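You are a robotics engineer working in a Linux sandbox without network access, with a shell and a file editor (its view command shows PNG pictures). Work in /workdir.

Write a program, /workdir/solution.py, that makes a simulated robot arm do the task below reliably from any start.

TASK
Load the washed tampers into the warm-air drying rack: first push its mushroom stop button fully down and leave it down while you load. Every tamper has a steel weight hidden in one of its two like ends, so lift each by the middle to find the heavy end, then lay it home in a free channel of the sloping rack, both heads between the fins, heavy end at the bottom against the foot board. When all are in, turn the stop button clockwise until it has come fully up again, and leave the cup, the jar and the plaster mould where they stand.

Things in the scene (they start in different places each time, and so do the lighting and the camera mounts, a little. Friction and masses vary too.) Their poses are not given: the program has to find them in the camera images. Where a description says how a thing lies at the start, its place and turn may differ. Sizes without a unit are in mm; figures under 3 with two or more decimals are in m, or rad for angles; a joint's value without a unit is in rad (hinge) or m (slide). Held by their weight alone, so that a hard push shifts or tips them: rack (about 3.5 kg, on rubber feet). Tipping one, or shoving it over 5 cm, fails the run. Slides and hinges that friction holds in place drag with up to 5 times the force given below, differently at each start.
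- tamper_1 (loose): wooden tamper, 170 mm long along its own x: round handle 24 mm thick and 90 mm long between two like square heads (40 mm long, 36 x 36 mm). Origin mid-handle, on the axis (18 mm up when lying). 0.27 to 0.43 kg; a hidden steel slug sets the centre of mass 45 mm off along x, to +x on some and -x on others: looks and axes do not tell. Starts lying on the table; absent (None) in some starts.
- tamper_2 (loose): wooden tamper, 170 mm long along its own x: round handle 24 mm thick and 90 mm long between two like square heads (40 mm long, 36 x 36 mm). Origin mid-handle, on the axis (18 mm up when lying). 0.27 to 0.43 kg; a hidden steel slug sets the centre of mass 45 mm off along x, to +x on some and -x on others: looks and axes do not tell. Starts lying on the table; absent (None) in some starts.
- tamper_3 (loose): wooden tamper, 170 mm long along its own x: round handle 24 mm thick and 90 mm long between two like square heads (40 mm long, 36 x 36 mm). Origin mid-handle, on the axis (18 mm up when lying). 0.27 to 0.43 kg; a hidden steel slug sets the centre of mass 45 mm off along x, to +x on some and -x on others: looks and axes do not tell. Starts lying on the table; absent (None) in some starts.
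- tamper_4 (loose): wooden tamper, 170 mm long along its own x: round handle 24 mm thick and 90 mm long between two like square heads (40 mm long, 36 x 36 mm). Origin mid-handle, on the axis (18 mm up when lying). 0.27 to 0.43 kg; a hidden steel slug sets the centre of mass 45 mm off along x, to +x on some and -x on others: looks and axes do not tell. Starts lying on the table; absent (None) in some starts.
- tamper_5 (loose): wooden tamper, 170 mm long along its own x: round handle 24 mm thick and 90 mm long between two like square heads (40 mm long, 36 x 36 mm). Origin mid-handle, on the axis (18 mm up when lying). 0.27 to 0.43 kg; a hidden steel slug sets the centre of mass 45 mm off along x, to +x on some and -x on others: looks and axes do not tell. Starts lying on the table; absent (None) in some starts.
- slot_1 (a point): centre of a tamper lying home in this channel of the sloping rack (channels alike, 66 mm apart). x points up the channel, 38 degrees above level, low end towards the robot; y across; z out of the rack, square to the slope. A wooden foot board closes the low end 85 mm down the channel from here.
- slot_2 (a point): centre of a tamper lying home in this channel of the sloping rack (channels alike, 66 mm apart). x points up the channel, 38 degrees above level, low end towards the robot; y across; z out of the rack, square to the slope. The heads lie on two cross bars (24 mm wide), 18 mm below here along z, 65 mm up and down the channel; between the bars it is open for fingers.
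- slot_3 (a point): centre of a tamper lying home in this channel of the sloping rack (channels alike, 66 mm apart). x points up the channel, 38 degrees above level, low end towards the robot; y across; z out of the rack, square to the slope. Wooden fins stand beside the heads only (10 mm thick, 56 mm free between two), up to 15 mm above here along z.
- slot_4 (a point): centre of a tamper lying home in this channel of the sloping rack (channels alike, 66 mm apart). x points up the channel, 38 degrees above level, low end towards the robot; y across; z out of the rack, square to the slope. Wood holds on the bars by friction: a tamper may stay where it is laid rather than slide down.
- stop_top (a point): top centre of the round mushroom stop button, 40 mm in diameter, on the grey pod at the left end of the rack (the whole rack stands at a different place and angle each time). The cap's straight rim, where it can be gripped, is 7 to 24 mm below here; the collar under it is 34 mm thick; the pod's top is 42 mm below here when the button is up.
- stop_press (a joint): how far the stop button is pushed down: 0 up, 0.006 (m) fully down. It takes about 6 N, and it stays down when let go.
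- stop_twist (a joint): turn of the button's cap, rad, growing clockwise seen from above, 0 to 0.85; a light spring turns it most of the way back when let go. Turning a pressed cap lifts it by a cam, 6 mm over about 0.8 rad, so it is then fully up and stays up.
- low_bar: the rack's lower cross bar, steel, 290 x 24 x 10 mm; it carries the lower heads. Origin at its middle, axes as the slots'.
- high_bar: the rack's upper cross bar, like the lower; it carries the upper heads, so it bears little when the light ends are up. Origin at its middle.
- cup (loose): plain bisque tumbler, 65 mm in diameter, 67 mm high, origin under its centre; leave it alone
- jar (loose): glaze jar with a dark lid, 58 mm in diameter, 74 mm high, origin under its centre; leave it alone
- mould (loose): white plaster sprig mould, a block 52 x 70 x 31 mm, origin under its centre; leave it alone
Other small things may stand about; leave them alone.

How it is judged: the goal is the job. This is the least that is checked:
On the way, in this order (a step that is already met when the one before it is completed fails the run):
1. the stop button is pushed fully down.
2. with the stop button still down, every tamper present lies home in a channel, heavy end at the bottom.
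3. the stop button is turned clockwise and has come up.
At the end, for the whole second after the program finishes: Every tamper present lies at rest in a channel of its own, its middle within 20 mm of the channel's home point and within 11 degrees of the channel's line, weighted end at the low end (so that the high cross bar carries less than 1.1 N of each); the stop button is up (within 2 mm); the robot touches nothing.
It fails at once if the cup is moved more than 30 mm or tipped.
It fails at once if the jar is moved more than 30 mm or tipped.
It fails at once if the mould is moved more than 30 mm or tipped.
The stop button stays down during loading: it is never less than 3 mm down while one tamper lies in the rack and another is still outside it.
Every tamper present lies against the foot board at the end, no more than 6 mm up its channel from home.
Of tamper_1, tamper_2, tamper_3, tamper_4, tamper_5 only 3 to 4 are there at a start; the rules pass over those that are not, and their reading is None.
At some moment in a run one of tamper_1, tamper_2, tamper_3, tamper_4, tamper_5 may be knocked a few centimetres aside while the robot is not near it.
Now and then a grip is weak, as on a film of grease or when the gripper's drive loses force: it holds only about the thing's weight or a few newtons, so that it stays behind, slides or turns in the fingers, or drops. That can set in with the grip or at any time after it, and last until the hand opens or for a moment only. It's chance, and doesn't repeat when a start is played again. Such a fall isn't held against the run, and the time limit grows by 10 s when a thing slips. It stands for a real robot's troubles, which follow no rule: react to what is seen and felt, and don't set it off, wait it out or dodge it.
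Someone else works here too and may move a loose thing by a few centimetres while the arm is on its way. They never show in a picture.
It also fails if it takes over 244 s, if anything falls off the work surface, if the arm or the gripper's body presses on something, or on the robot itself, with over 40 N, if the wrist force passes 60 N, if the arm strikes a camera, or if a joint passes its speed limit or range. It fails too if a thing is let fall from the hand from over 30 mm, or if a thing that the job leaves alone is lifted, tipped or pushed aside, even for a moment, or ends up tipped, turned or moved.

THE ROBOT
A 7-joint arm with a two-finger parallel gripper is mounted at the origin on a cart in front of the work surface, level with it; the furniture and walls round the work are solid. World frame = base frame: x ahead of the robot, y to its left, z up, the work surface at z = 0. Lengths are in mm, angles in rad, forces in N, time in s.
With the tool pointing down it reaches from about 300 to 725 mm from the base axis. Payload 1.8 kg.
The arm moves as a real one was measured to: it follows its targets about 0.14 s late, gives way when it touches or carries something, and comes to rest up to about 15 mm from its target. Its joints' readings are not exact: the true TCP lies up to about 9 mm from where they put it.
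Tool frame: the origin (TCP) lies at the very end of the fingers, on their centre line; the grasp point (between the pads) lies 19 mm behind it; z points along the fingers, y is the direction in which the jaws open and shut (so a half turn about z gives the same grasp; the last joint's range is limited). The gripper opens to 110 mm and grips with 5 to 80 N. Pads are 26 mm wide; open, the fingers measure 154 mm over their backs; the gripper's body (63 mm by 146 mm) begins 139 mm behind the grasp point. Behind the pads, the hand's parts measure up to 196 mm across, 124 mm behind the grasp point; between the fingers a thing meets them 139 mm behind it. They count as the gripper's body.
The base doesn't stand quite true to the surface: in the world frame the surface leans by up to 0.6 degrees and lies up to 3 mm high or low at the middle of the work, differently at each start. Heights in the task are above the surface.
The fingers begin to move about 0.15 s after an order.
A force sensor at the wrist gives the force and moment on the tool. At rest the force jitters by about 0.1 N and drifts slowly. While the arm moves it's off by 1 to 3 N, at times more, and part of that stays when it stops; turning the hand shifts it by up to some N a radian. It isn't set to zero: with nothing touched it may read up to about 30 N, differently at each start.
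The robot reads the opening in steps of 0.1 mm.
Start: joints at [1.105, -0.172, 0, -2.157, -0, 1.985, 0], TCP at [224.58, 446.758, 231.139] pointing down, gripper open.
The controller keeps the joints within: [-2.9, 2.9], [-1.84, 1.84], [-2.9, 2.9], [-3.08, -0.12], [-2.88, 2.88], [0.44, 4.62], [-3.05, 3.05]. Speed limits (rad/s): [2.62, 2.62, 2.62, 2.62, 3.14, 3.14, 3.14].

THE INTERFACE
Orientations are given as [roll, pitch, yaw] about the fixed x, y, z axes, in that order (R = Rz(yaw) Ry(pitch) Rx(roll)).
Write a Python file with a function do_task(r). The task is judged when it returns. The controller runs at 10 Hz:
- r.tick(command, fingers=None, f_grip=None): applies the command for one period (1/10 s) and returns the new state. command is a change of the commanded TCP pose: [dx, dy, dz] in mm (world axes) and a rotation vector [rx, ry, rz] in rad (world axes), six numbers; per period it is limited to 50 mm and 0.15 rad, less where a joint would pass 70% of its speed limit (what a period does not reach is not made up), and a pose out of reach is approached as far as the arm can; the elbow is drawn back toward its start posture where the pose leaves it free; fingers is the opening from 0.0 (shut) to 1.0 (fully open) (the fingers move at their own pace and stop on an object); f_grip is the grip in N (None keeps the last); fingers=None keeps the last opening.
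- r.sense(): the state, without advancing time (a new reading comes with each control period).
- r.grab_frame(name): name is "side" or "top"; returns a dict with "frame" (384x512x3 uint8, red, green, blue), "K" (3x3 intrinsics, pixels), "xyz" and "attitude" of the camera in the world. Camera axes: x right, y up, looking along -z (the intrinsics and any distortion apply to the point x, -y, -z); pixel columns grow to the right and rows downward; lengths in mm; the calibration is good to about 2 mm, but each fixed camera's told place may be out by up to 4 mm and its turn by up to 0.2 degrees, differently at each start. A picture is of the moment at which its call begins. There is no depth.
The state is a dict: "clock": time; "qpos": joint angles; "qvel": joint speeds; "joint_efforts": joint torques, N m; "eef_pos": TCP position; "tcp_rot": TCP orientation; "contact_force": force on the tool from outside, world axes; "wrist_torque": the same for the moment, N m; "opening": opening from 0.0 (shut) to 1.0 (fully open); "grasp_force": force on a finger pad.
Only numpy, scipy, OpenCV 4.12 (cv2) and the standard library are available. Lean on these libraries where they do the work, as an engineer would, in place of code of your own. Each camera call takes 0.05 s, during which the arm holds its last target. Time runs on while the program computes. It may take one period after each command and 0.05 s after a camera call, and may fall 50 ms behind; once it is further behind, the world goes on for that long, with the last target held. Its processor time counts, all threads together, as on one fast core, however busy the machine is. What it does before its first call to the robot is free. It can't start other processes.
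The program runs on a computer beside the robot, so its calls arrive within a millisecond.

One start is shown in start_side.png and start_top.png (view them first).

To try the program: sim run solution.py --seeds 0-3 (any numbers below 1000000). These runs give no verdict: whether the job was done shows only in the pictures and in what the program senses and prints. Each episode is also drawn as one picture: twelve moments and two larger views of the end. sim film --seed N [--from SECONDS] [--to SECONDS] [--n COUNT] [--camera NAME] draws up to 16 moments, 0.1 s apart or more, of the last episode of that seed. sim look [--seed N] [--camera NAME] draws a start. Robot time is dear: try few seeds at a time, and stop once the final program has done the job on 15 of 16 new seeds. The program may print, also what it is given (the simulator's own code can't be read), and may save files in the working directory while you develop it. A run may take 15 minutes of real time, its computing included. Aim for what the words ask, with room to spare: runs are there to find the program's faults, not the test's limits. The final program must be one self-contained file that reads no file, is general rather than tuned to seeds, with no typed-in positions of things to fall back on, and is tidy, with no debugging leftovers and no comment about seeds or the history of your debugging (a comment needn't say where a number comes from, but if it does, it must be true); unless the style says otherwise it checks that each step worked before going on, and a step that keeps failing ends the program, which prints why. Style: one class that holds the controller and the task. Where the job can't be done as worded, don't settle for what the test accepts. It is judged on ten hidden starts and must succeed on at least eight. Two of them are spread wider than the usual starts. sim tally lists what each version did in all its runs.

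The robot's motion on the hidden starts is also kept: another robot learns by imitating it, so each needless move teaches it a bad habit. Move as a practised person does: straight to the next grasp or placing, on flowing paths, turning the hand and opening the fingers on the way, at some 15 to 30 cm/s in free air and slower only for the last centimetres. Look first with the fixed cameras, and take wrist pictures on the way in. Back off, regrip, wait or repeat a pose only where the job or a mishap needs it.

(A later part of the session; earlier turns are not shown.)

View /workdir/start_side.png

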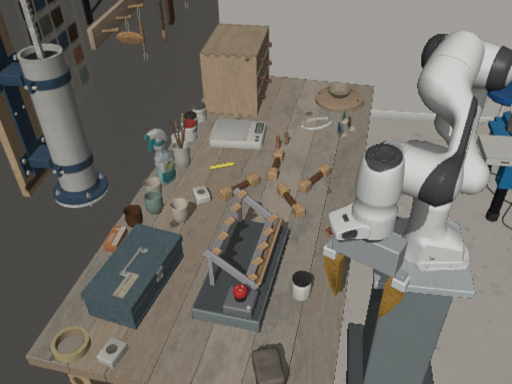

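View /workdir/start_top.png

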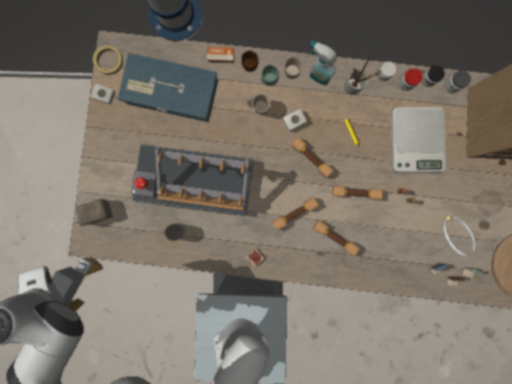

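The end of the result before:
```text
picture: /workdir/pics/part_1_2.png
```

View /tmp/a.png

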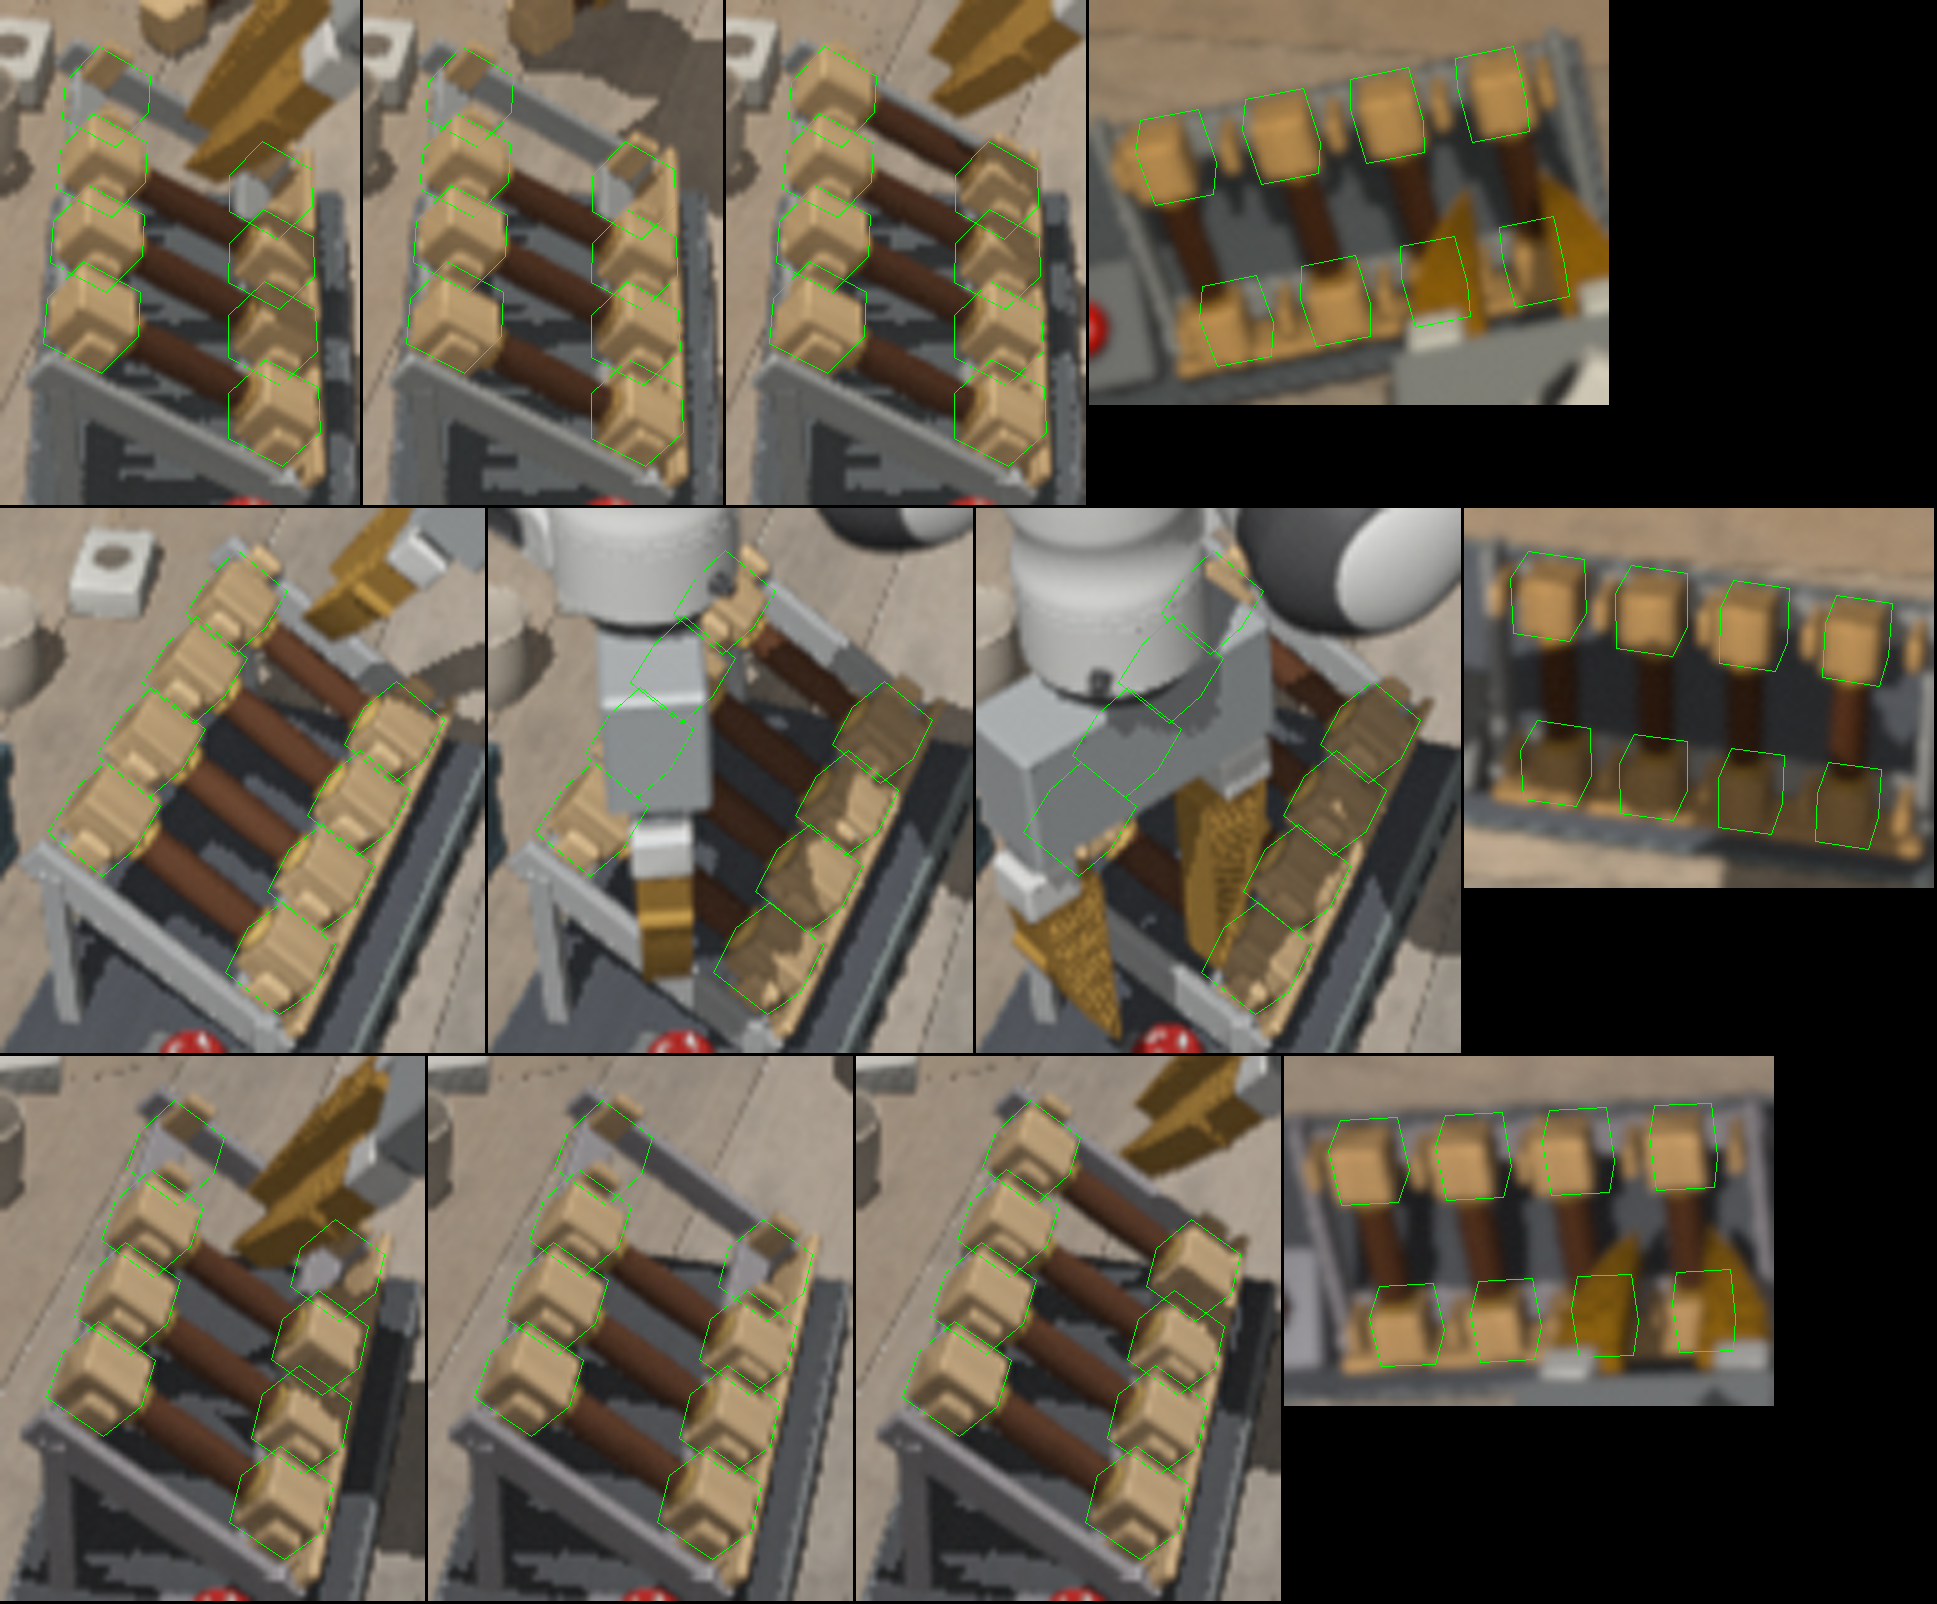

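```bash
cd /workdir/dev; python3 - <<'E'
from ed import Ed
e=Ed();rep=e.rep;between=e.between
rep("JOINT_SPEED = 1.3","JOINT_SPEED = 1.5")
rep("SPEED = 280.0","SPEED = 270.0")
rep('''        feedback = 0.27 * miss + 0.25''','''        gain = np.interp(np.linalg.norm(self.velocity[:3]), (100, SPEED), (0.27, 0.14))
        feedback = gain * miss + 0.25''')
rep('''for y in CHANNELS[:len(self.loaded) + 1]]''','''for y in np.take(CHANNELS, busy)]''')
rep('''        channels = [("", box((-88''','''        busy = self.loaded + self.free_channels()[:1]
        channels = [("wood", box((-88''')
between("    def next_channel(","    def fetch(",'''    def free_channels(self):
        """Channels fill from the far side, so that no tamper is carried over another."""
        return [channel for channel in range(len(CHANNELS)) if channel not in self.loaded]

''')
rep("distance(rack, self.rack) < 2 and match > 0.6","distance(rack, self.rack) < 3 and match > 0.6")
rep("if match > 0.72:","if match > 0.67:")
rep("if match < 0.55 or moved < 2:","if match < 0.55 or moved < 3:")
between("        seen = self.spot_tampers(top)\n","        places, tint = plan_view(top, self.backdrop",'''        seen = self.spot_tampers(top)
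        known, self.lying = self.lying, []
        for spot in known:
            match = min(seen, key=lambda other: apart(spot, other), default=None)
            if match is None or apart(spot, match) > 50:
                if self.share_in_sight(top, spot) < 0.3 or self.refine_tamper([top], spot)[1]:
                    self.lying.append(spot)
            elif apart(spot, match) < 11 and abs(wrap(spot[3] - match[3], np.pi)) < 0.17:
                self.lying.append(spot)
        self.lying += [self.refine_tamper([top], spot)[0] for spot in seen
                       if all(apart(spot, other) > 35 for other in self.lying)]
''')
rep('''    def is_home(self, views, channel):
        """Whether the pictures show a tamper lying in a channel, against the foot board."""''','''    def gap_to_board(self, views, channel):
        """How far up a channel from home the pictures show its tamper; None if none lies there."""''')
between("        there = len(shares) == 2 and all(share.get(part, 1) > 0.6","    def sight_fingers",'''        there = any(all(share.get(part, 1) > 0.6 for part in dict(TAMPER)) and "head" in share
                    for share in shares.values()) and all(share.get("head", 1) > 0.5 for share in shares.values())
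        return change[0] if there and change[0] > -6 and abs(change[1]) < 15 else None

''')
rep("((0, 0), (0.3, 8), (0.6, 8), (0.6, 25), (0.9, 15))","((0, 0), (0.3, 8), (0.6, 8), (0.6, 25), (0.9, 15), (0, 25), (0, -25))")
rep('''checking the places of rack and fingers on the way."""''','''checking the places of rack and fingers on the way.

        Returns the pictures."""''')
rep('''            if moved < 5:
                return

''','''            if moved < 5:
                break
        return views

''')
rep('''            if self.rise_from_button() < 1.5 - BUTTON_TRAVEL:
''','''            if self.cap_height(self.rise_from_button()[1]) - self.cap_up < 1 - BUTTON_TRAVEL:
''')
between("    def rise_from_button(","    def push_home",'''    def rise_from_button(self):
        """Leave the button upwards; returns pictures from there."""
        return self.look_on_the_way(self.travel([shifted(self.target, 95 * UP)]), 1)[0]

''')
rep('''    def release_button(self):
''','''    def release_button(self):
        """Turn the button up; returns whether all the tampers are still home, without turning it if not."""
''')
rep("            self.approach_button(22, yaw,","            views = self.approach_button(22, yaw,")
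rep('''                self.close(30)
''','''                if not self.check_load(views, self.loaded):
                    self.rise_from_button()
                    return False
                self.close(30)
''')
rep('''            if self.rise_from_button() > (-3.5 if at_stop else -1.2):
                return
''','''            views = self.rise_from_button()
            if self.cap_height(views[1]) - self.cap_up > (-3.5 if at_stop else -1.2):
                self.button_down = False
                return self.check_load(views, self.loaded)
''')
rep("        self.loaded = []\n","        self.button_down = False\n        self.loaded = []\n        self.gaps = {}\n")
rep('''        self.ease_off()
        readings = []
        for _ in self.travel([shifted(self.target, aside + rise * UP) for rise in (8, 80)], 4 * CREEP, 4 * CREEP):''','''        self.ease_off()
        self.preload = self.preload - SAG * UP
        readings = []
        for _ in self.travel([shifted(self.target, aside + rise * UP) for rise in (8, 90)], 5 * CREEP, 5 * CREEP):''')
rep("SENSOR_ARM = 330.0","SAG = 10.0                  # what the arm gives on taking up a tamper\nSENSOR_ARM = 330.0")
rep('''        if self.slipping() or not self.holding():
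            self.open_and_rise''','''        if self.slipping() or not grasp.thickness - 8 < self.opening() < grasp.thickness + 4:
            self.open_and_rise''')
rep("opening = (52 if abs(slide) < 45 else 64) - narrowing","thickness = 24 if abs(slide) < 45 else 36\n            opening = thickness + 28 - narrowing")
rep("SimpleNamespace(pose=pose, opening=opening, worth=worth,","SimpleNamespace(pose=pose, opening=opening, thickness=thickness, worth=worth,")
between('''        """Lower the tamper on to the bars''',"        rest, trace = self.resting_force(), []",'''        """Lower the tamper between the fins and home; False if it slips or bumps on the way."""
        rest, self.snug_opening = self.resting_force(), self.opening()
        way_in = [self.laying_pose(channel, hold, *place) for place in ((28, 42), (5, 8))]
        for _ in self.travel(way_in, CREEP, 2.2 * CREEP, self.slot_axes[:, 1]):
            if abs(self.opening() - self.snug_opening) > 0.8 or np.linalg.norm(self.state["contact_force"] - rest) > 8:
                return False
        return self.push_to_board(channel, hold)

    def push_to_board(self, channel, hold):
        """Bring the tamper down to the bars and push it against the foot board; False if it does not get there.

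        The arm can be very stiff square to the slope, so that way goes by sight and not by force."""
        up_channel, _, out = self.slot_axes.T
        home = self.laying_pose(channel, hold)
''')
rep("        for _ in range(15):\n            force","        for _ in range(30):\n            force")
rep('''on_board = (stalled and along < 3.5) or force @ up_channel > 6 or along < -6''','''on_board = (stalled and along < 3.5) or force @ up_channel > (6 if along < 6 else 12) or along < -6''')
between("        self.move([clear], end_speed=3 * CREEP","    # ------------------------------------------------------------ mishaps",'''        halfway = (self.target + clear) / 2
        moves = self.travel([halfway, shifted(clear, 8 * UP), shifted(clear, 65 * UP)], 4 * CREEP, 4 * CREEP)
        return [self.remember(view) for view in self.look_on_the_way(moves, 32)[0]]

    def check_load(self, views, channels):
        """Whether the tampers in these channels are home; those that are not are noted for putting right."""
        gaps = {channel: self.gap_to_board(views, channel) for channel in channels}
        self.loaded = [channel for channel in self.loaded if gaps.get(channel, 0) is not None]
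        self.gaps.update({channel: gap for channel, gap in gaps.items() if gap is not None and gap > 4})
        return all(gap is not None and gap <= 4 for gap in gaps.values())

''')
rep('''    def free_place(self''','''    def nudge_home(self, channel, gap):
        """Grip a tamper that lies too far up its channel and slide it down."""
        for lean in (0, 0.2, 0.35, 0.5):
            hold = SimpleNamespace(axes=TOOL_DOWN @ turn([0, -lean, 0]), centre=-GRIP_DEPTH * UP)
            if in_reach(self.laying_pose(channel, hold)):
                break
        grip = self.laying_pose(channel, hold, gap)
        self.move(self.route(shifted(grip, -45 * attitude(grip)[:, 2])), end_speed=CREEP, opening=RELEASE_OPENING)
        if self.lower(grip):
            self.close(GRIP_FORCE)
            self.push_to_board(channel, hold)
        self.check_load(self.withdraw(), [channel])

    def free_place(self''')
between("    def lay(","def do_task",'''    def lay(self, channel, hold):
        """Take a lifted tamper to its channel; whether it is then seen to lie there."""
        upright = abs(hold.axes[2, 0]) > 0.8
        seen = None if self.slipping() or upright else self.carry(channel, hold)
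        for _ in range(TRIES):
            if seen is None:
                break
            if self.seat(channel, seen):
                views = self.withdraw()
                self.loaded.append(channel)
                self.check_load(views, [channel])
                self.survey(views[0])
                return channel in self.loaded
            seen = self.line_up(channel, seen)
        return False

    def load_next(self):
        """Load one tamper; False after a mishap, with the hand empty again."""
        stray = self.take_stock() if len(self.lying) + len(self.loaded) < self.count or self.unsure else None
        channel = self.free_channels()[0]
        hold = self.fetch(channel) if stray is None else self.fetch_stray(stray, channel)
        laid = hold is not None and self.lay(channel, hold)
        self.unsure = not (laid or (hold is not None and self.holding() and self.set_down(hold)))
        return laid

    def run(self):
        views = self.look_round()
        self.find_rack(views)
        self.cap_up = self.cap_height(views[1])
        self.find_tampers(views)
        self.survey(views[0])
        mishaps = 0
        while mishaps <= 2 * TRIES and self.state["clock"] < TIME_LIMIT:
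            if not self.button_down:
                self.press_button()
                self.button_down = True
            elif self.gaps:
                self.nudge_home(*self.gaps.popitem())
                mishaps += 1
            elif len(self.loaded) < self.count:
                mishaps += not self.load_next()
            elif self.release_button():
                return
        raise RuntimeError("a tamper would not go home in the rack")


''')
rep("        self.gaps = {}\n","        self.gaps = {}\n        self.unsure = False\n")
rep("        hold = reached and self.pick_up(*reached)\n","        hold = None if reached is None else self.pick_up(*reached)\n")
e.save()
E
sed -i "s/'is_home',/'gap_to_board','nudge_home',/" tail.py; sed -i 's/is_home/gap_to_board/' rk.py; sed -i 's/\\|is_home<lay True/\\|correct_hand\\|gap_to_board<\\|sight_load<carry h\\|fit<gap/' brief.sh
cat > hook_cap.py <<'E'
def HOOK(L,R):
    run=L.run
    def r2():
        run();L.move([shifted(L.target,np.array([-60,-250,130]))]);L.wait(3);print('cap clear of the hand %.1f'%(L.cap_height(L.look('side'))-L.cap_up))
    L.run=r2
E
./go.sh 5-10 dev/hook_cap.py; bash brief.sh 5 6 7 8 9 10; for i in 5 6 7 8 9 10; do python3 show.py $i | grep 'gap_to_board<\|cap_height<' | awk '{printf "%s ", $3}'; echo; done;  python3 st.py 5 6 7 8 9 10
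```

View /tmp/b.png

```text
seed 5: ran (60.94 s, 0.79 s of it while the program computed) {'wrist_N': 25.42, 'joint_speed': 0.71}; upsets: ['tamper_4 knocked at 59.0 s'] cap clear of the hand -1.0
    DONE
seed 6: ran (103.52 s, 3.62 s of it while the program computed) {'wrist_N': 26.72, 'joint_speed': 0.69}; upsets: ['tamper_1 knocked at 76.2 s'] Stopped: a tamper would not go home in the rack
seed 7: ran (67.46 s, 0.36 s of it while the program computed) {'wrist_N': 25.88, 'joint_speed': 0.43}; upsets: ['tamper_4 knocked at 27.1 s'] Stopped: a tamper would not go home in the rack
seed 8: ran (94.32 s, 3.52 s of it while the program computed) {'wrist_N': 24.55, 'joint_speed': 0.43}; upsets: ['tamper_1 was moved 16 mm at 5.6 s', 'tamper_5 knocked at 14.0 s'] Stopped: a tamper would not go home in the rack
seed 9: ran (44.18 s, 0.38 s of it while the program computed) {'wrist_N': 24.29, 'joint_speed': 0.71}; upsets: ['tamper_1 was moved 22 mm at 5.5 s', 'tamper_5 knocked at 37.0 s'] cap clear of the hand -1.7
    DONE
seed 10: ran (45.19 s, 0.34 s of it while the program computed) {'wrist_N': 24.8, 'joint_speed': 0.47}; upsets: ['tamper_2 knocked at 14.6 s'] cap clear of the hand -0.9
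    DONE pics/film_37_5.png pics/film_37_6.png pics/film_37_7.png pics/film_37_8.png pics/film_37_9.png pics/film_37_10.png
6 run

== 5
8.5 heavy_lever<lift 58.57
8.5 free_place<set_down [ 607.6 -123.2   -4.5]
12.2 set_down<load_next True
14.8 heavy_lever<lift -58.49
17.0 fit<sight_load ([-2.1 -1.5  0.2 -1.4 -2.4  0. ], {top:{head:0.89 handle:0.98} side:{head:0.95 handle:0.97}})
24.8 heavy_lever<lift 52.01
27.2 fit<sight_load ([-1.5  0.8  1.5  1.8 -0.7  0.1], {top:{head:0.94 handle:0.95} side:{head:0.89 handle:0.98}})
34.8 heavy_lever<lift 42.35
37.1 fit<sight_load ([-0.9  0.6  1.8  0.3 -1.  -0. ], {top:{head:0.95 handle:0.84} side:{head:0.90 handle:0.94}})
45.1 heavy_lever<lift 41.82
48.6 fit<sight_load ([-0.2  0.   0.7  0.6 -1.3  0. ], {top:{head:0.89 handle:0.97} side:{finger:0.99 head:0.99 handle:0.87}})
56.5 twist<release_button True
57.6 rise_from_button<release_button ({'name': 'top', 'image': array([[[ 51.,  48.,  44.],
        [ 51.,  49.,  44.],
        [ 52.,  48.,  44.],
        ..., {'name': 'side', 'image': array([[[ 79.,  66.,  52.],
        [ 82.,  76.,  70.],
        [ 86.,  81.,  76.],
        ..)
== 6
7.5 heavy_lever<lift -52.65
9.8 fit<sight_load ([-2.  -0.7 -0.2  6.3 -1.8 -0. ], {top:{head:0.47 handle:0.96} side:{head:0.92 handle:1.00}})
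9.8 fit<sight_load ([-1.9 -1.2 -0.5 12.9 -3.2 -0.3], {top:{head:0.50 handle:0.98} side:{head:0.92 handle:1.00}})
9.8 fit<sight_load ([-1.9 -1.2 -0.3  8.1 -4.2 -0.6], {top:{head:0.40 handle:1.00} side:{head:0.90 handle:0.96}})
9.8 fit<sight_load ([ -1.9  -0.9  -0.3  16.5 -14.5  -0.5], {top:{head:0.31 handle:1.00} side:{head:0.81 handle:0.90}})
9.8 fit<sight_load ([ -0.5  -0.9  -0.2  -0.5 -21.2  -0.5], {top:{head:0.17} side:{head:0.33 handle:0.69}})
9.8 fit<sight_load ([-1.9 -1.  -0.4 28.9 -1.1 -0. ], {top:{head:0.41 handle:0.98} side:{head:0.95 handle:0.98}})
9.8 fit<sight_load ([ -1.9  -0.8  -0.4 -19.4  -2.4  -0. ], {top:{head:0.47 handle:0.97} side:{head:0.93 handle:1.00}})
9.8 sight_load<carry None
9.8 free_place<set_down [ 555.4 -318.     0.4]
15.9 set_down<load_next True
18.5 heavy_lever<lift -55.79
21.4 fit<sight_load ([-1.3 -0.8  0.1  2.  -1.9 -0. ], {top:{head:0.49 handle:1.00} side:{head:0.95 handle:1.00}})
21.4 fit<sight_load ([-1.6 -0.6  0.9  9.6 -3.3 -0.3], {top:{head:0.49 handle:1.00} side:{head:0.95 handle:1.00}})
21.4 fit<sight_load ([-1.4 -0.8 -0.   8.3 -6.3 -0.6], {top:{head:0.41 handle:1.00} side:{head:0.94 handle:1.00}})
21.4 fit<sight_load ([ -1.4  -0.7  -0.1  19.6 -17.   -0.6], {top:{head:0.29 handle:1.00} side:{head:0.93 handle:1.00}})
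21.4 fit<sight_load ([ -1.1  -1.4   0.5   2.6 -17.4  -0.8], {top:{head:0.28 handle:1.00} side:{head:0.60 handle:0.82}})
21.4 fit<sight_load ([-1.5 -0.7  0.9 27.8 -1.  -0. ], {top:{head:0.49 handle:1.00} side:{head:0.95 handle:1.00}})
21.4 fit<sight_load ([ -1.4  -0.8   0.2 -23.9  -1.7  -0. ], {top:{head:0.49 handle:1.00} side:{head:0.94 handle:1.00}})
21.4 sight_load<carry None
21.4 free_place<set_down [ 555.4 -318.     0.4]
27.2 set_down<load_next True
29.9 heavy_lever<lift -56.07
32.8 fit<sight_load ([-1.4 -0.6  0.8  2.1 -1.5 -0. ], {top:{head:0.51 handle:1.00} side:{head:0.97 handle:1.00}})
32.8 fit<sight_load ([-1.6 -0.7  0.7 10.  -3.7 -0.3], {top:{head:0.51 handle:1.00} side:{head:0.97 handle:1.00}})
32.8 fit<sight_load ([-1.3 -0.5  0.5  8.1 -6.1 -0.6], {top:{head:0.43 handle:0.98} side:{head:0.96 handle:1.00}})
32.8 fit<sight_load ([ -1.6  -0.6   0.7  19.6 -15.3  -0.6], {top:{head:0.33 handle:1.00} side:{head:0.95 handle:1.00}})
32.8 fit<sight_load ([ -1.   -1.3   0.4   3.2 -17.4  -0.8], {top:{head:0.32 handle:0.97} side:{head:0.61 handle:0.88}})
32.8 fit<sight_load ([-1.4 -1.   0.3 28.  -1.6 -0. ], {top:{head:0.51 handle:1.00} side:{head:0.97 handle:1.00}})
32.8 fit<sight_load ([ -1.5  -0.6   0.8 -24.2  -1.9  -0. ], {top:{head:0.52 handle:1.00} side:{head:0.97 handle:1.00}})
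32.8 sight_load<carry None
32.8 free_place<set_down [ 555.4 -318.     0.4]
38.6 set_down<load_next True
41.2 heavy_lever<lift -55.34
44.0 fit<sight_load ([-1.1 -0.6  0.3  1.6 -2.1 -0. ], {top:{head:0.50 handle:0.98} side:{head:0.95 handle:1.00}})
44.0 fit<sight_load ([-1.2 -0.7  0.3  9.4 -4.2 -0.3], {top:{head:0.49 handle:0.98} side:{head:0.95 handle:1.00}})
44.0 fit<sight_load ([-1.3 -0.6  0.4  7.1 -6.3 -0.6], {top:{head:0.44 handle:0.98} side:{head:0.94 handle:1.00}})
44.0 fit<sight_load ([ -1.6  -0.5   0.7  17.2 -15.1  -0.6], {top:{head:0.33 handle:0.98} side:{head:0.91 handle:0.96}})
44.0 fit<sight_load ([ -1.3  -1.1   0.9   4.5 -14.2  -0.8], {top:{head:0.29 handle:1.00} side:{head:0.62 handle:0.90}})
44.0 fit<sight_load ([-1.2 -0.5  0.8 27.7 -1.6 -0. ], {top:{head:0.50 handle:0.98} side:{head:0.95 handle:1.00}})
44.0 fit<sight_load ([ -1.2  -0.4   0.6 -24.2  -2.1  -0. ], {top:{head:0.50 handle:0.98} side:{head:0.95 handle:1.00}})
44.0 sight_load<carry None
44.0 free_place<set_down [ 555.4 -318.     0.4]
49.9 set_down<load_next True
52.6 heavy_lever<lift -55.60
55.5 fit<sight_load ([-1.4 -0.5  0.7  2.2 -1.7 -0. ], {top:{head:0.48 handle:1.00} side:{head:0.96 handle:1.00}})
55.5 fit<sight_load ([-1.5 -0.6  0.6 10.1 -3.8 -0.3], {top:{head:0.48 handle:1.00} side:{head:0.96 handle:1.00}})
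55.5 fit<sight_load ([-1.3 -0.5  0.2  8.5 -6.4 -0.6], {top:{head:0.39 handle:0.98} side:{head:0.95 handle:1.00}})
55.5 fit<sight_load ([ -1.6  -0.4   0.7  19.4 -15.3  -0.6], {top:{head:0.31 handle:1.00} side:{head:0.94 handle:1.00}})
55.5 fit<sight_load ([ -1.4  -1.1   0.5   4.4 -15.1  -0.8], {top:{head:0.29 handle:1.00} side:{head:0.64 handle:0.88}})
55.5 fit<sight_load ([-1.4 -0.5  0.6 28.1 -1.6 -0. ], {top:{head:0.48 handle:1.00} side:{head:0.96 handle:1.00}})
55.5 fit<sight_load ([ -1.4  -0.6   0.2 -23.7  -2.1  -0. ], {top:{head:0.48 handle:1.00} side:{head:0.96 handle:1.00}})
55.5 sight_load<carry None
55.5 free_place<set_down [ 555.4 -318.     0.4]
61.2 set_down<load_next True
63.8 heavy_lever<lift -55.23
66.7 fit<sight_load ([-1.3 -0.5  0.6  1.7 -1.7 -0. ], {top:{head:0.49 handle:0.98} side:{head:0.97 handle:1.00}})
66.7 fit<sight_load ([-1.3 -0.6  0.4  9.7 -4.3 -0.3], {top:{head:0.49 handle:0.98} side:{head:0.96 handle:1.00}})
66.7 fit<sight_load ([-1.3 -0.7  0.4  7.6 -5.9 -0.6], {top:{head:0.43 handle:0.98} side:{head:0.96 handle:1.00}})
66.7 fit<sight_load ([ -1.5  -0.6   0.2  20.2 -15.9  -0.6], {top:{head:0.29 handle:0.98} side:{head:0.96 handle:1.00}})
66.7 fit<sight_load ([ -1.1  -1.2  -0.1   5.3 -17.   -0.8], {top:{head:0.32 handle:0.98} side:{head:0.68 handle:0.87}})
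66.7 fit<sight_load ([-1.2 -0.7  0.3 27.4 -1.9 -0. ], {top:{head:0.49 handle:0.98} side:{head:0.97 handle:1.00}})
66.7 fit<sight_load ([ -1.5  -0.4   0.7 -24.1  -1.5  -0. ], {top:{head:0.50 handle:0.98} side:{head:0.97 handle:1.00}})
66.7 sight_load<carry None
66.7 free_place<set_down [ 555.4 -318.     0.4]
72.5 set_down<load_next True
75.2 heavy_lever<lift 13.32
78.0 take_stock<load_next None
82.2 heavy_lever<lift 36.82
84.7 fit<sight_load ([-1.  -0.5  0.5  0.5 -1.9  0. ], {top:{head:0.47 handle:1.00} side:{head:0.94 handle:1.00}})
84.7 fit<sight_load ([-1.1 -0.5  1.  -7.4 -4.   0.3], {top:{head:0.47 handle:1.00} side:{head:0.94 handle:0.98}})
84.7 fit<sight_load ([-0.9 -0.5  0.3 -6.2 -6.5  0.6], {top:{head:0.40 handle:1.00} side:{head:0.92 handle:1.00}})
84.7 fit<sight_load ([ -1.1  -0.5   0.8 -16.6 -15.6   0.6], {top:{head:0.32} side:{head:0.90 handle:0.96}})
84.7 fit<sight_load ([ -1.2  -0.8   1.4  -3.4 -13.5   1. ], {top:{head:0.20 handle:1.00} side:{head:0.94 handle:0.94}})
84.7 fit<sight_load ([ -0.8  -0.4   0.8 -25.7  -2.1   0. ], {top:{head:0.48 handle:1.00} side:{head:0.93 handle:0.98}})
84.7 fit<sight_load ([-1.  -0.5  0.7 26.3 -2.   0. ], {top:{head:0.47 handle:1.00} side:{head:0.94 handle:0.96}})
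84.7 sight_load<carry None
84.7 free_place<set_down [ 529.2 -107.3    0.4]
90.2 set_down<load_next True
95.1 heavy_lever<lift 38.97
97.3 fit<sight_load ([-1.1 -0.1  1.3  0.5 -0.4 -0. ], {top:{head:0.45 handle:1.00} side:{head:0.89 handle:1.00}})
97.3 fit<sight_load ([-1.2 -0.1  0.8  8.7 -3.1 -0.3], {top:{head:0.45 handle:1.00} side:{head:0.89 handle:1.00}})
97.3 fit<sight_load ([-1.2 -0.1  0.9  7.9 -4.8 -0.6], {top:{head:0.37 handle:0.98} side:{head:0.87 handle:1.00}})
97.3 fit<sight_load ([ -1.3   0.1   1.1  19.2 -14.3  -0.6], {top:{head:0.31} side:{head:0.83 handle:1.00}})
97.3 fit<sight_load ([ -0.4  -0.2   0.8   0.8 -17.   -0.7], {top:{head:0.28} side:{head:0.54 handle:0.80}})
97.3 fit<sight_load ([-0.9  0.   1.  27.  -0.9 -0. ], {top:{head:0.42 handle:0.98} side:{head:0.89 handle:1.00}})
97.3 fit<sight_load ([ -1.2   0.1   1.1 -24.2  -1.   -0. ], {top:{head:0.45 handle:1.00} side:{head:0.89 handle:1.00}})
97.3 sight_load<carry None
97.3 free_place<set_down [ 529.2 -107.3    0.4]
102.2 set_down<load_next True
== 7
8.2 heavy_lever<lift 43.67
10.9 fit<sight_load ([-2.4 -1.2  0.2  3.2 -3.1  0. ], {top:{head:0.88 handle:0.95} side:{head:0.77 handle:1.00}})
17.9 follow_tamper<reach_for None
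20.9 take_stock<load_next None
23.6 follow_tamper<reach_for None
26.7 take_stock<load_next None
29.8 follow_tamper<reach_for None
32.6 take_stock<load_next None
35.5 follow_tamper<reach_for None
38.8 take_stock<load_next None
41.6 follow_tamper<reach_for None
44.9 take_stock<load_next None
47.8 follow_tamper<reach_for None
51.0 take_stock<load_next None
53.9 follow_tamper<reach_for None
57.1 take_stock<load_next None
60.0 follow_tamper<reach_for None
63.2 take_stock<load_next None
66.0 follow_tamper<reach_for None
== 8
7.6 heavy_lever<lift 57.14
10.4 fit<sight_load ([-0.9 -2.9 -1.   0.4  1.6  0. ], {top:{head:0.41 handle:0.97} side:{head:0.93 handle:0.95}})
10.4 fit<sight_load ([-0.7 -2.8 -1.4 -7.9 -1.1  0.3], {top:{head:0.42 handle:0.96} side:{head:0.94 handle:0.96}})
10.4 fit<sight_load ([-0.5 -2.8 -1.4 -4.7 -5.2  0.7], {top:{head:0.46 handle:0.92} side:{head:0.95 handle:0.98}})
10.4 fit<sight_load ([ -0.6  -2.8  -1.2 -15.  -12.8   0.7], {top:{head:0.42 handle:0.94} side:{head:0.93 handle:0.91}})
10.4 fit<sight_load ([-2.3 -4.1  2.9 -1.   0.   0.9], {top:{head:0.39 handle:1.00} side:{head:0.92 handle:0.76}})
10.4 fit<sight_load ([ -0.8  -2.7  -1.4 -25.6   1.5   0. ], {top:{head:0.39 handle:0.96} side:{head:0.94 handle:0.96}})
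10.4 fit<sight_load ([-1.  -2.6 -0.5 26.7  1.7  0. ], {top:{head:0.41 handle:0.96} side:{head:0.95 handle:0.98}})
10.4 sight_load<carry None
10.4 free_place<set_down [ 405.3 -171.3    5.5]
15.5 set_down<load_next True
20.4 heavy_lever<lift 52.38
22.7 fit<sight_load ([-0.2 -2.2 -1.6  1.4  1.5  0. ], {top:{head:0.30 handle:0.98} side:{head:0.92 handle:0.96}})
22.7 fit<sight_load ([-0.3 -2.2 -1.9 10.  -0.2 -0.3], {top:{head:0.30 handle:0.98} side:{head:0.93 handle:0.95}})
22.7 fit<sight_load ([-0.2 -2.4 -2.   6.8 -3.5 -0.6], {top:{head:0.34 handle:0.98} side:{head:0.92 handle:0.98}})
22.7 fit<sight_load ([  0.4  -2.1  -1.7  15.6 -12.9  -0.6], {top:{head:0.31 handle:1.00} side:{head:0.88 handle:0.89}})
22.7 fit<sight_load ([ -0.3  -2.5  -1.3   2.3 -11.4  -0.7], {top:{head:0.22 handle:1.00} side:{head:0.43 handle:0.71}})
22.7 fit<sight_load ([-0.3 -2.1 -2.  28.6  1.2 -0. ], {top:{head:0.27 handle:0.97} side:{head:0.93 handle:0.98}})
22.7 fit<sight_load ([ -0.4  -2.4  -1.9 -23.8   1.6  -0. ], {top:{head:0.30 handle:0.98} side:{head:0.92 handle:0.95}})
22.7 sight_load<carry None
22.7 free_place<set_down [ 405.3 -171.3    5.5]
27.9 set_down<load_next True
30.4 heavy_lever<lift 24.38
32.4 take_stock<load_next None
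36.3 heavy_lever<lift -51.71
38.6 fit<sight_load ([-0.5 -2.2 -2.   1.9  1.2  0. ], {top:{head:0.26 handle:0.98} side:{head:0.91 handle:0.96}})
38.6 fit<sight_load ([-0.3 -2.1 -2.1 11.1 -1.  -0.3], {top:{head:0.25 handle:0.95} side:{head:0.91 handle:0.98}})
38.6 fit<sight_load ([-0.1 -2.3 -1.8  3.7 -2.6 -0.6], {top:{head:0.31 handle:1.00} side:{head:0.87 handle:0.87}})
38.6 fit<sight_load ([  0.2  -2.3  -2.3  14.5 -13.6  -0.6], {top:{head:0.27} side:{head:0.81 handle:0.84}})
38.6 fit<sight_load ([-0.8 -2.8 -0.5  3.4 -7.6 -0.7], {top:{head:0.21} side:{head:0.51 handle:0.66}})
38.6 fit<sight_load ([-0.3 -2.1 -2.1 28.5  1.4  0. ], {top:{head:0.23 handle:0.95} side:{head:0.91 handle:0.98}})
38.6 fit<sight_load ([ -0.4  -2.3  -2.3 -23.    1.    0. ], {top:{head:0.26 handle:0.98} side:{head:0.91 handle:0.96}})
38.6 sight_load<carry None
38.6 free_place<set_down [ 386.8 -163.6    5.5]
43.7 set_down<load_next True
46.4 heavy_lever<lift -52.00
48.6 fit<sight_load ([-0.8 -2.4 -1.9  3.7  0.6  0.2], {top:{head:0.19 handle:0.95} side:{head:0.88 handle:1.00}})
48.6 fit<sight_load ([-0.7 -2.4 -1.1  8.6  1.1 -0.1], {top:{head:0.20} side:{head:0.88 handle:0.93}})
48.6 fit<sight_load ([-0.5 -2.5 -1.5  8.6 -2.2 -0.4], {top:{head:0.17 handle:1.00} side:{head:0.88 handle:1.00}})
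48.6 fit<sight_load ([ -0.4  -2.5  -1.8  23.1 -13.   -0.4], {top:{head:0.18 handle:1.00} side:{head:0.87 handle:0.98}})
48.6 fit<sight_load ([-1.1 -2.8 -0.8 11.2 -8.3 -0.7], {top:{head:0.05 handle:1.00} side:{head:0.76 handle:0.97}})
48.6 fit<sight_load ([-0.6 -2.3 -1.6 26.6  1.9  0.2], {top:{head:0.21} side:{head:0.89 handle:0.93}})
48.6 fit<sight_load ([ -0.8  -2.6  -1.5 -21.4   2.    0.2], {top:{head:0.20} side:{head:0.88 handle:0.98}})
48.6 sight_load<carry None
48.6 free_place<set_down [ 386.8 -163.6    5.5]
53.6 set_down<load_next True
56.3 heavy_lever<lift -50.97
58.6 fit<sight_load ([-1.1 -3.  -1.3  2.7  2.3  0. ], {top:{head:0.39 handle:0.96} side:{head:0.93 handle:0.98}})
58.6 fit<sight_load ([-1.  -3.  -1.2 11.6 -0.3 -0.3], {top:{head:0.36 handle:0.92} side:{head:0.94 handle:0.98}})
58.6 fit<sight_load ([-0.9 -3.1 -1.4  9.4 -2.1 -0.6], {top:{head:0.41 handle:0.94} side:{head:0.94 handle:1.00}})
58.6 fit<sight_load ([ -0.6  -3.   -1.3  19.1 -12.3  -0.6], {top:{head:0.39 handle:1.00} side:{head:0.90 handle:0.93}})
58.6 fit<sight_load ([ -1.7  -3.8  -0.    8.5 -10.9  -0.7], {top:{head:0.29} side:{head:0.38 handle:0.88}})
58.6 fit<sight_load ([-1.1 -2.8 -2.2 30.   0.9 -0. ], {top:{head:0.35 handle:0.91} side:{head:0.94 handle:0.96}})
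58.6 fit<sight_load ([ -1.2  -3.   -1.5 -21.9   2.3   0. ], {top:{head:0.39 handle:0.96} side:{head:0.93 handle:0.98}})
58.6 sight_load<carry None
58.6 free_place<set_down [ 386.8 -163.6    5.5]
63.7 set_down<load_next True
66.4 heavy_lever<lift -51.56
68.6 fit<sight_load ([-1.  -2.9 -1.2  2.2  1.3  0. ], {top:{head:0.45 handle:0.91} side:{head:0.95 handle:0.96}})
68.6 fit<sight_load ([-1.2 -2.7 -1.2 12.3 -1.  -0.3], {top:{head:0.44 handle:0.87} side:{head:0.95 handle:0.98}})
68.6 fit<sight_load ([-0.7 -2.7 -1.6  8.9 -3.6 -0.6], {top:{head:0.54 handle:0.90} side:{head:0.94 handle:0.98}})
68.6 fit<sight_load ([ -0.8  -2.7  -0.8  18.4 -12.2  -0.6], {top:{head:0.54 handle:0.89} side:{head:0.92 handle:0.93}})
68.6 fit<sight_load ([-1.8 -3.2  0.5  5.1 -6.9 -0.7], {top:{head:0.43} side:{head:0.34 handle:0.75}})
68.6 fit<sight_load ([-1.  -2.5 -1.1 28.7  2.   0. ], {top:{head:0.44 handle:0.89} side:{head:0.95 handle:0.98}})
68.6 fit<sight_load ([ -0.9  -2.8  -1.6 -22.4   1.7   0. ], {top:{head:0.45 handle:0.93} side:{head:0.95 handle:0.91}})
68.6 sight_load<carry None
68.6 free_place<set_down [ 386.8 -163.6    5.5]
73.5 set_down<load_next True
76.2 heavy_lever<lift -51.16
78.4 fit<sight_load ([-1.1 -2.7 -1.3  2.8  1.6  0. ], {top:{head:0.45 handle:0.91} side:{head:0.94 handle:0.95}})
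78.4 fit<sight_load ([-1.3 -2.8 -1.1 11.4 -0.1 -0.3], {top:{head:0.44 handle:0.89} side:{head:0.96 handle:0.98}})
78.4 fit<sight_load ([-0.8 -2.7 -1.6  8.7 -3.3 -0.6], {top:{head:0.56 handle:0.90} side:{head:0.95 handle:0.96}})
78.4 fit<sight_load ([ -0.9  -2.6  -1.   19.1 -11.8  -0.6], {top:{head:0.54 handle:0.89} side:{head:0.92 handle:0.88}})
78.4 fit<sight_load ([ -1.3  -3.2  -0.3   4.7 -10.5  -0.7], {top:{head:0.43} side:{head:0.39 handle:0.80}})
78.4 fit<sight_load ([-1.1 -2.6 -1.4 29.2  1.9  0. ], {top:{head:0.43 handle:0.87} side:{head:0.95 handle:0.98}})
78.4 fit<sight_load ([ -1.1  -2.9  -0.9 -22.5   1.6   0. ], {top:{head:0.45 handle:0.90} side:{head:0.95 handle:0.98}})
78.4 sight_load<carry None
78.4 free_place<set_down [ 386.8 -163.6    5.5]
83.3 set_down<load_next True
86.0 heavy_lever<lift -50.45
88.2 fit<sight_load ([-1.1 -2.8 -1.3  2.7  1.7  0. ], {top:{head:0.44 handle:0.91} side:{head:0.96 handle:0.98}})
88.2 fit<sight_load ([-1.2 -2.9 -1.5 12.1 -0.6 -0.3], {top:{head:0.43 handle:0.89} side:{head:0.95 handle:0.98}})
88.2 fit<sight_load ([-0.7 -2.7 -1.2 10.2 -3.2 -0.6], {top:{head:0.54 handle:0.89} side:{head:0.95 handle:0.98}})
88.2 fit<sight_load ([ -0.9  -2.7  -0.8  18.1 -12.1  -0.6], {top:{head:0.54 handle:0.88} side:{head:0.91 handle:0.93}})
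88.2 fit<sight_load ([ -1.3  -3.3  -0.7   6.3 -11.5  -0.7], {top:{head:0.44} side:{head:0.40 handle:0.86}})
88.2 fit<sight_load ([-1.2 -2.6 -1.5 29.   1.5  0. ], {top:{head:0.44 handle:0.89} side:{head:0.95 handle:0.98}})
88.2 fit<sight_load ([ -1.3  -2.7  -1.3 -23.    2.8   0. ], {top:{head:0.45 handle:0.87} side:{head:0.97 handle:0.93}})
88.2 sight_load<carry None
88.2 free_place<set_down [ 386.8 -163.6    5.5]
93.0 set_down<load_next True
== 9
9.2 heavy_lever<lift 45.10
11.7 fit<sight_load ([-2.2 -2.3  0.6 -2.9  3.  -0. ], {top:{head:0.94 handle:0.84} side:{head:0.81 handle:0.99}})
19.6 heavy_lever<lift -59.29
22.3 fit<sight_load ([-2.3  0.6  3.2 -3.7  3.1  0. ], {top:{head:0.97 handle:0.95} side:{head:0.84 handle:1.00}})
30.1 heavy_lever<lift -55.18
32.9 fit<sight_load ([-0.8 -2.1  0.6 -3.8  2.   0. ], {top:{head:0.95 handle:0.94} side:{head:0.97 handle:1.00}})
39.8 twist<release_button True
40.9 rise_from_button<release_button ({'name': 'top', 'image': array([[[ 56.,  54.,  51.],
        [ 56.,  54.,  51.],
        [ 56.,  53.,  50.],
        ..., {'name': 'side', 'image': array([[[ 27.,  33.,  40.],
        [ 29.,  35.,  41.],
        [ 28.,  36.,  43.],
        ..)
== 10
8.3 heavy_lever<lift 43.97
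11.2 fit<sight_load ([-2.5 -0.8  0.8  2.5  1.2 -0. ], {top:{head:0.97 handle:1.00} side:{head:0.97 handle:1.00}})
20.5 heavy_lever<lift 42.61
23.0 fit<sight_load ([-0.2 -0.5  0.8  4.3 -1.2 -0. ], {top:{head:0.96 handle:0.91} side:{finger:1.00 head:0.99 handle:0.94}})
30.4 heavy_lever<lift -46.76
33.4 fit<sight_load ([ 0.2 -0.1 -0.7  1.7 -1.9  0. ], {top:{head:0.98 handle:0.98} side:{finger:1.00 head:0.99 handle:0.89}})
40.8 twist<release_button True
41.9 rise_from_button<release_button ({'name': 'top', 'image': array([[[ 85.,  80.,  75.],
        [ 85.,  80.,  74.],
        [ 87.,  81.,  76.],
        ..., {'name': 'side', 'image': array([[[ 29.,  40.,  50.],
        [ 29.,  41.,  51.],
        [ 32.,  43.,  53.],
        ..)
-15.27 -1.20 -2.01 -1.56 -0.18 -2.01 -2.61 -3.09 -3.41 -18.04 -2.67 -2.88 -3.30 -3.34 -16.32 
-15.91 
-15.61 -1.04 
-15.95 
-14.53 -0.46 -2.32 -0.88 0.53 -0.69 -1.14 -16.52 -1.19 -1.09 -0.09 -16.28 
-14.69 -2.01 -2.30 -3.17 -2.41 -2.65 -3.04 -15.79 -3.93 -3.23 -3.09 -15.62 
5 stalls (48.0, 'moves', 0.35) (54.8, 'close', 0.05) (57.6, 'r2', 0.1)
   lateral miss at fin tops [2.7, -1.4, -2.3, 3.6] max miss [16.9 11.9 36.0] minq4 -2.67 maxq7 2.65
6 stalls (9.8, 'set_dow', 0.42) (21.4, 'set_dow', 0.42) (32.8, 'set_dow', 0.44) (44.0, 'set_dow', 0.43) (55.5, 'set_dow', 0.43) (66.7, 'set_dow', 0.41) (84.7, 'set_dow', 0.41) (97.3, 'set_dow', 0.36)
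   lateral miss at fin tops [] max miss [20.5 19.2 32.3] minq4 -2.76 maxq7 3.05
7 stalls
   lateral miss at fin tops [0.8] max miss [16.1 11.1 33.3] minq4 -2.86 maxq7 2.69
8 stalls (10.4, 'set_dow', 0.43) (22.7, 'set_dow', 0.42) (32.4, 'reach_f', 0.07) (38.6, 'set_dow', 0.42) (48.6, 'set_dow', 0.38) (58.6, 'set_dow', 0.4) (68.6, 'set_dow', 0.35) (78.4, 'set_dow', 0.38) (88.2, 'set_dow', 0.37)
   lateral miss at fin tops [] max miss [13.0 13.1 25.9] minq4 -2.91 maxq7 3.04
9 stalls (40.9, 'r2', 0.06)
   lateral miss at fin tops [4.9, -1.8, -0.7] max miss [22.7 13.7 30.0] minq4 -2.72 maxq7 2.32
10 stalls (41.9, 'r2', 0.06)
   lateral miss at fin tops [0.6, 2.0, 1.1] max miss [19.8 12.2 33.1] minq4 -2.63 maxq7 2.54
```

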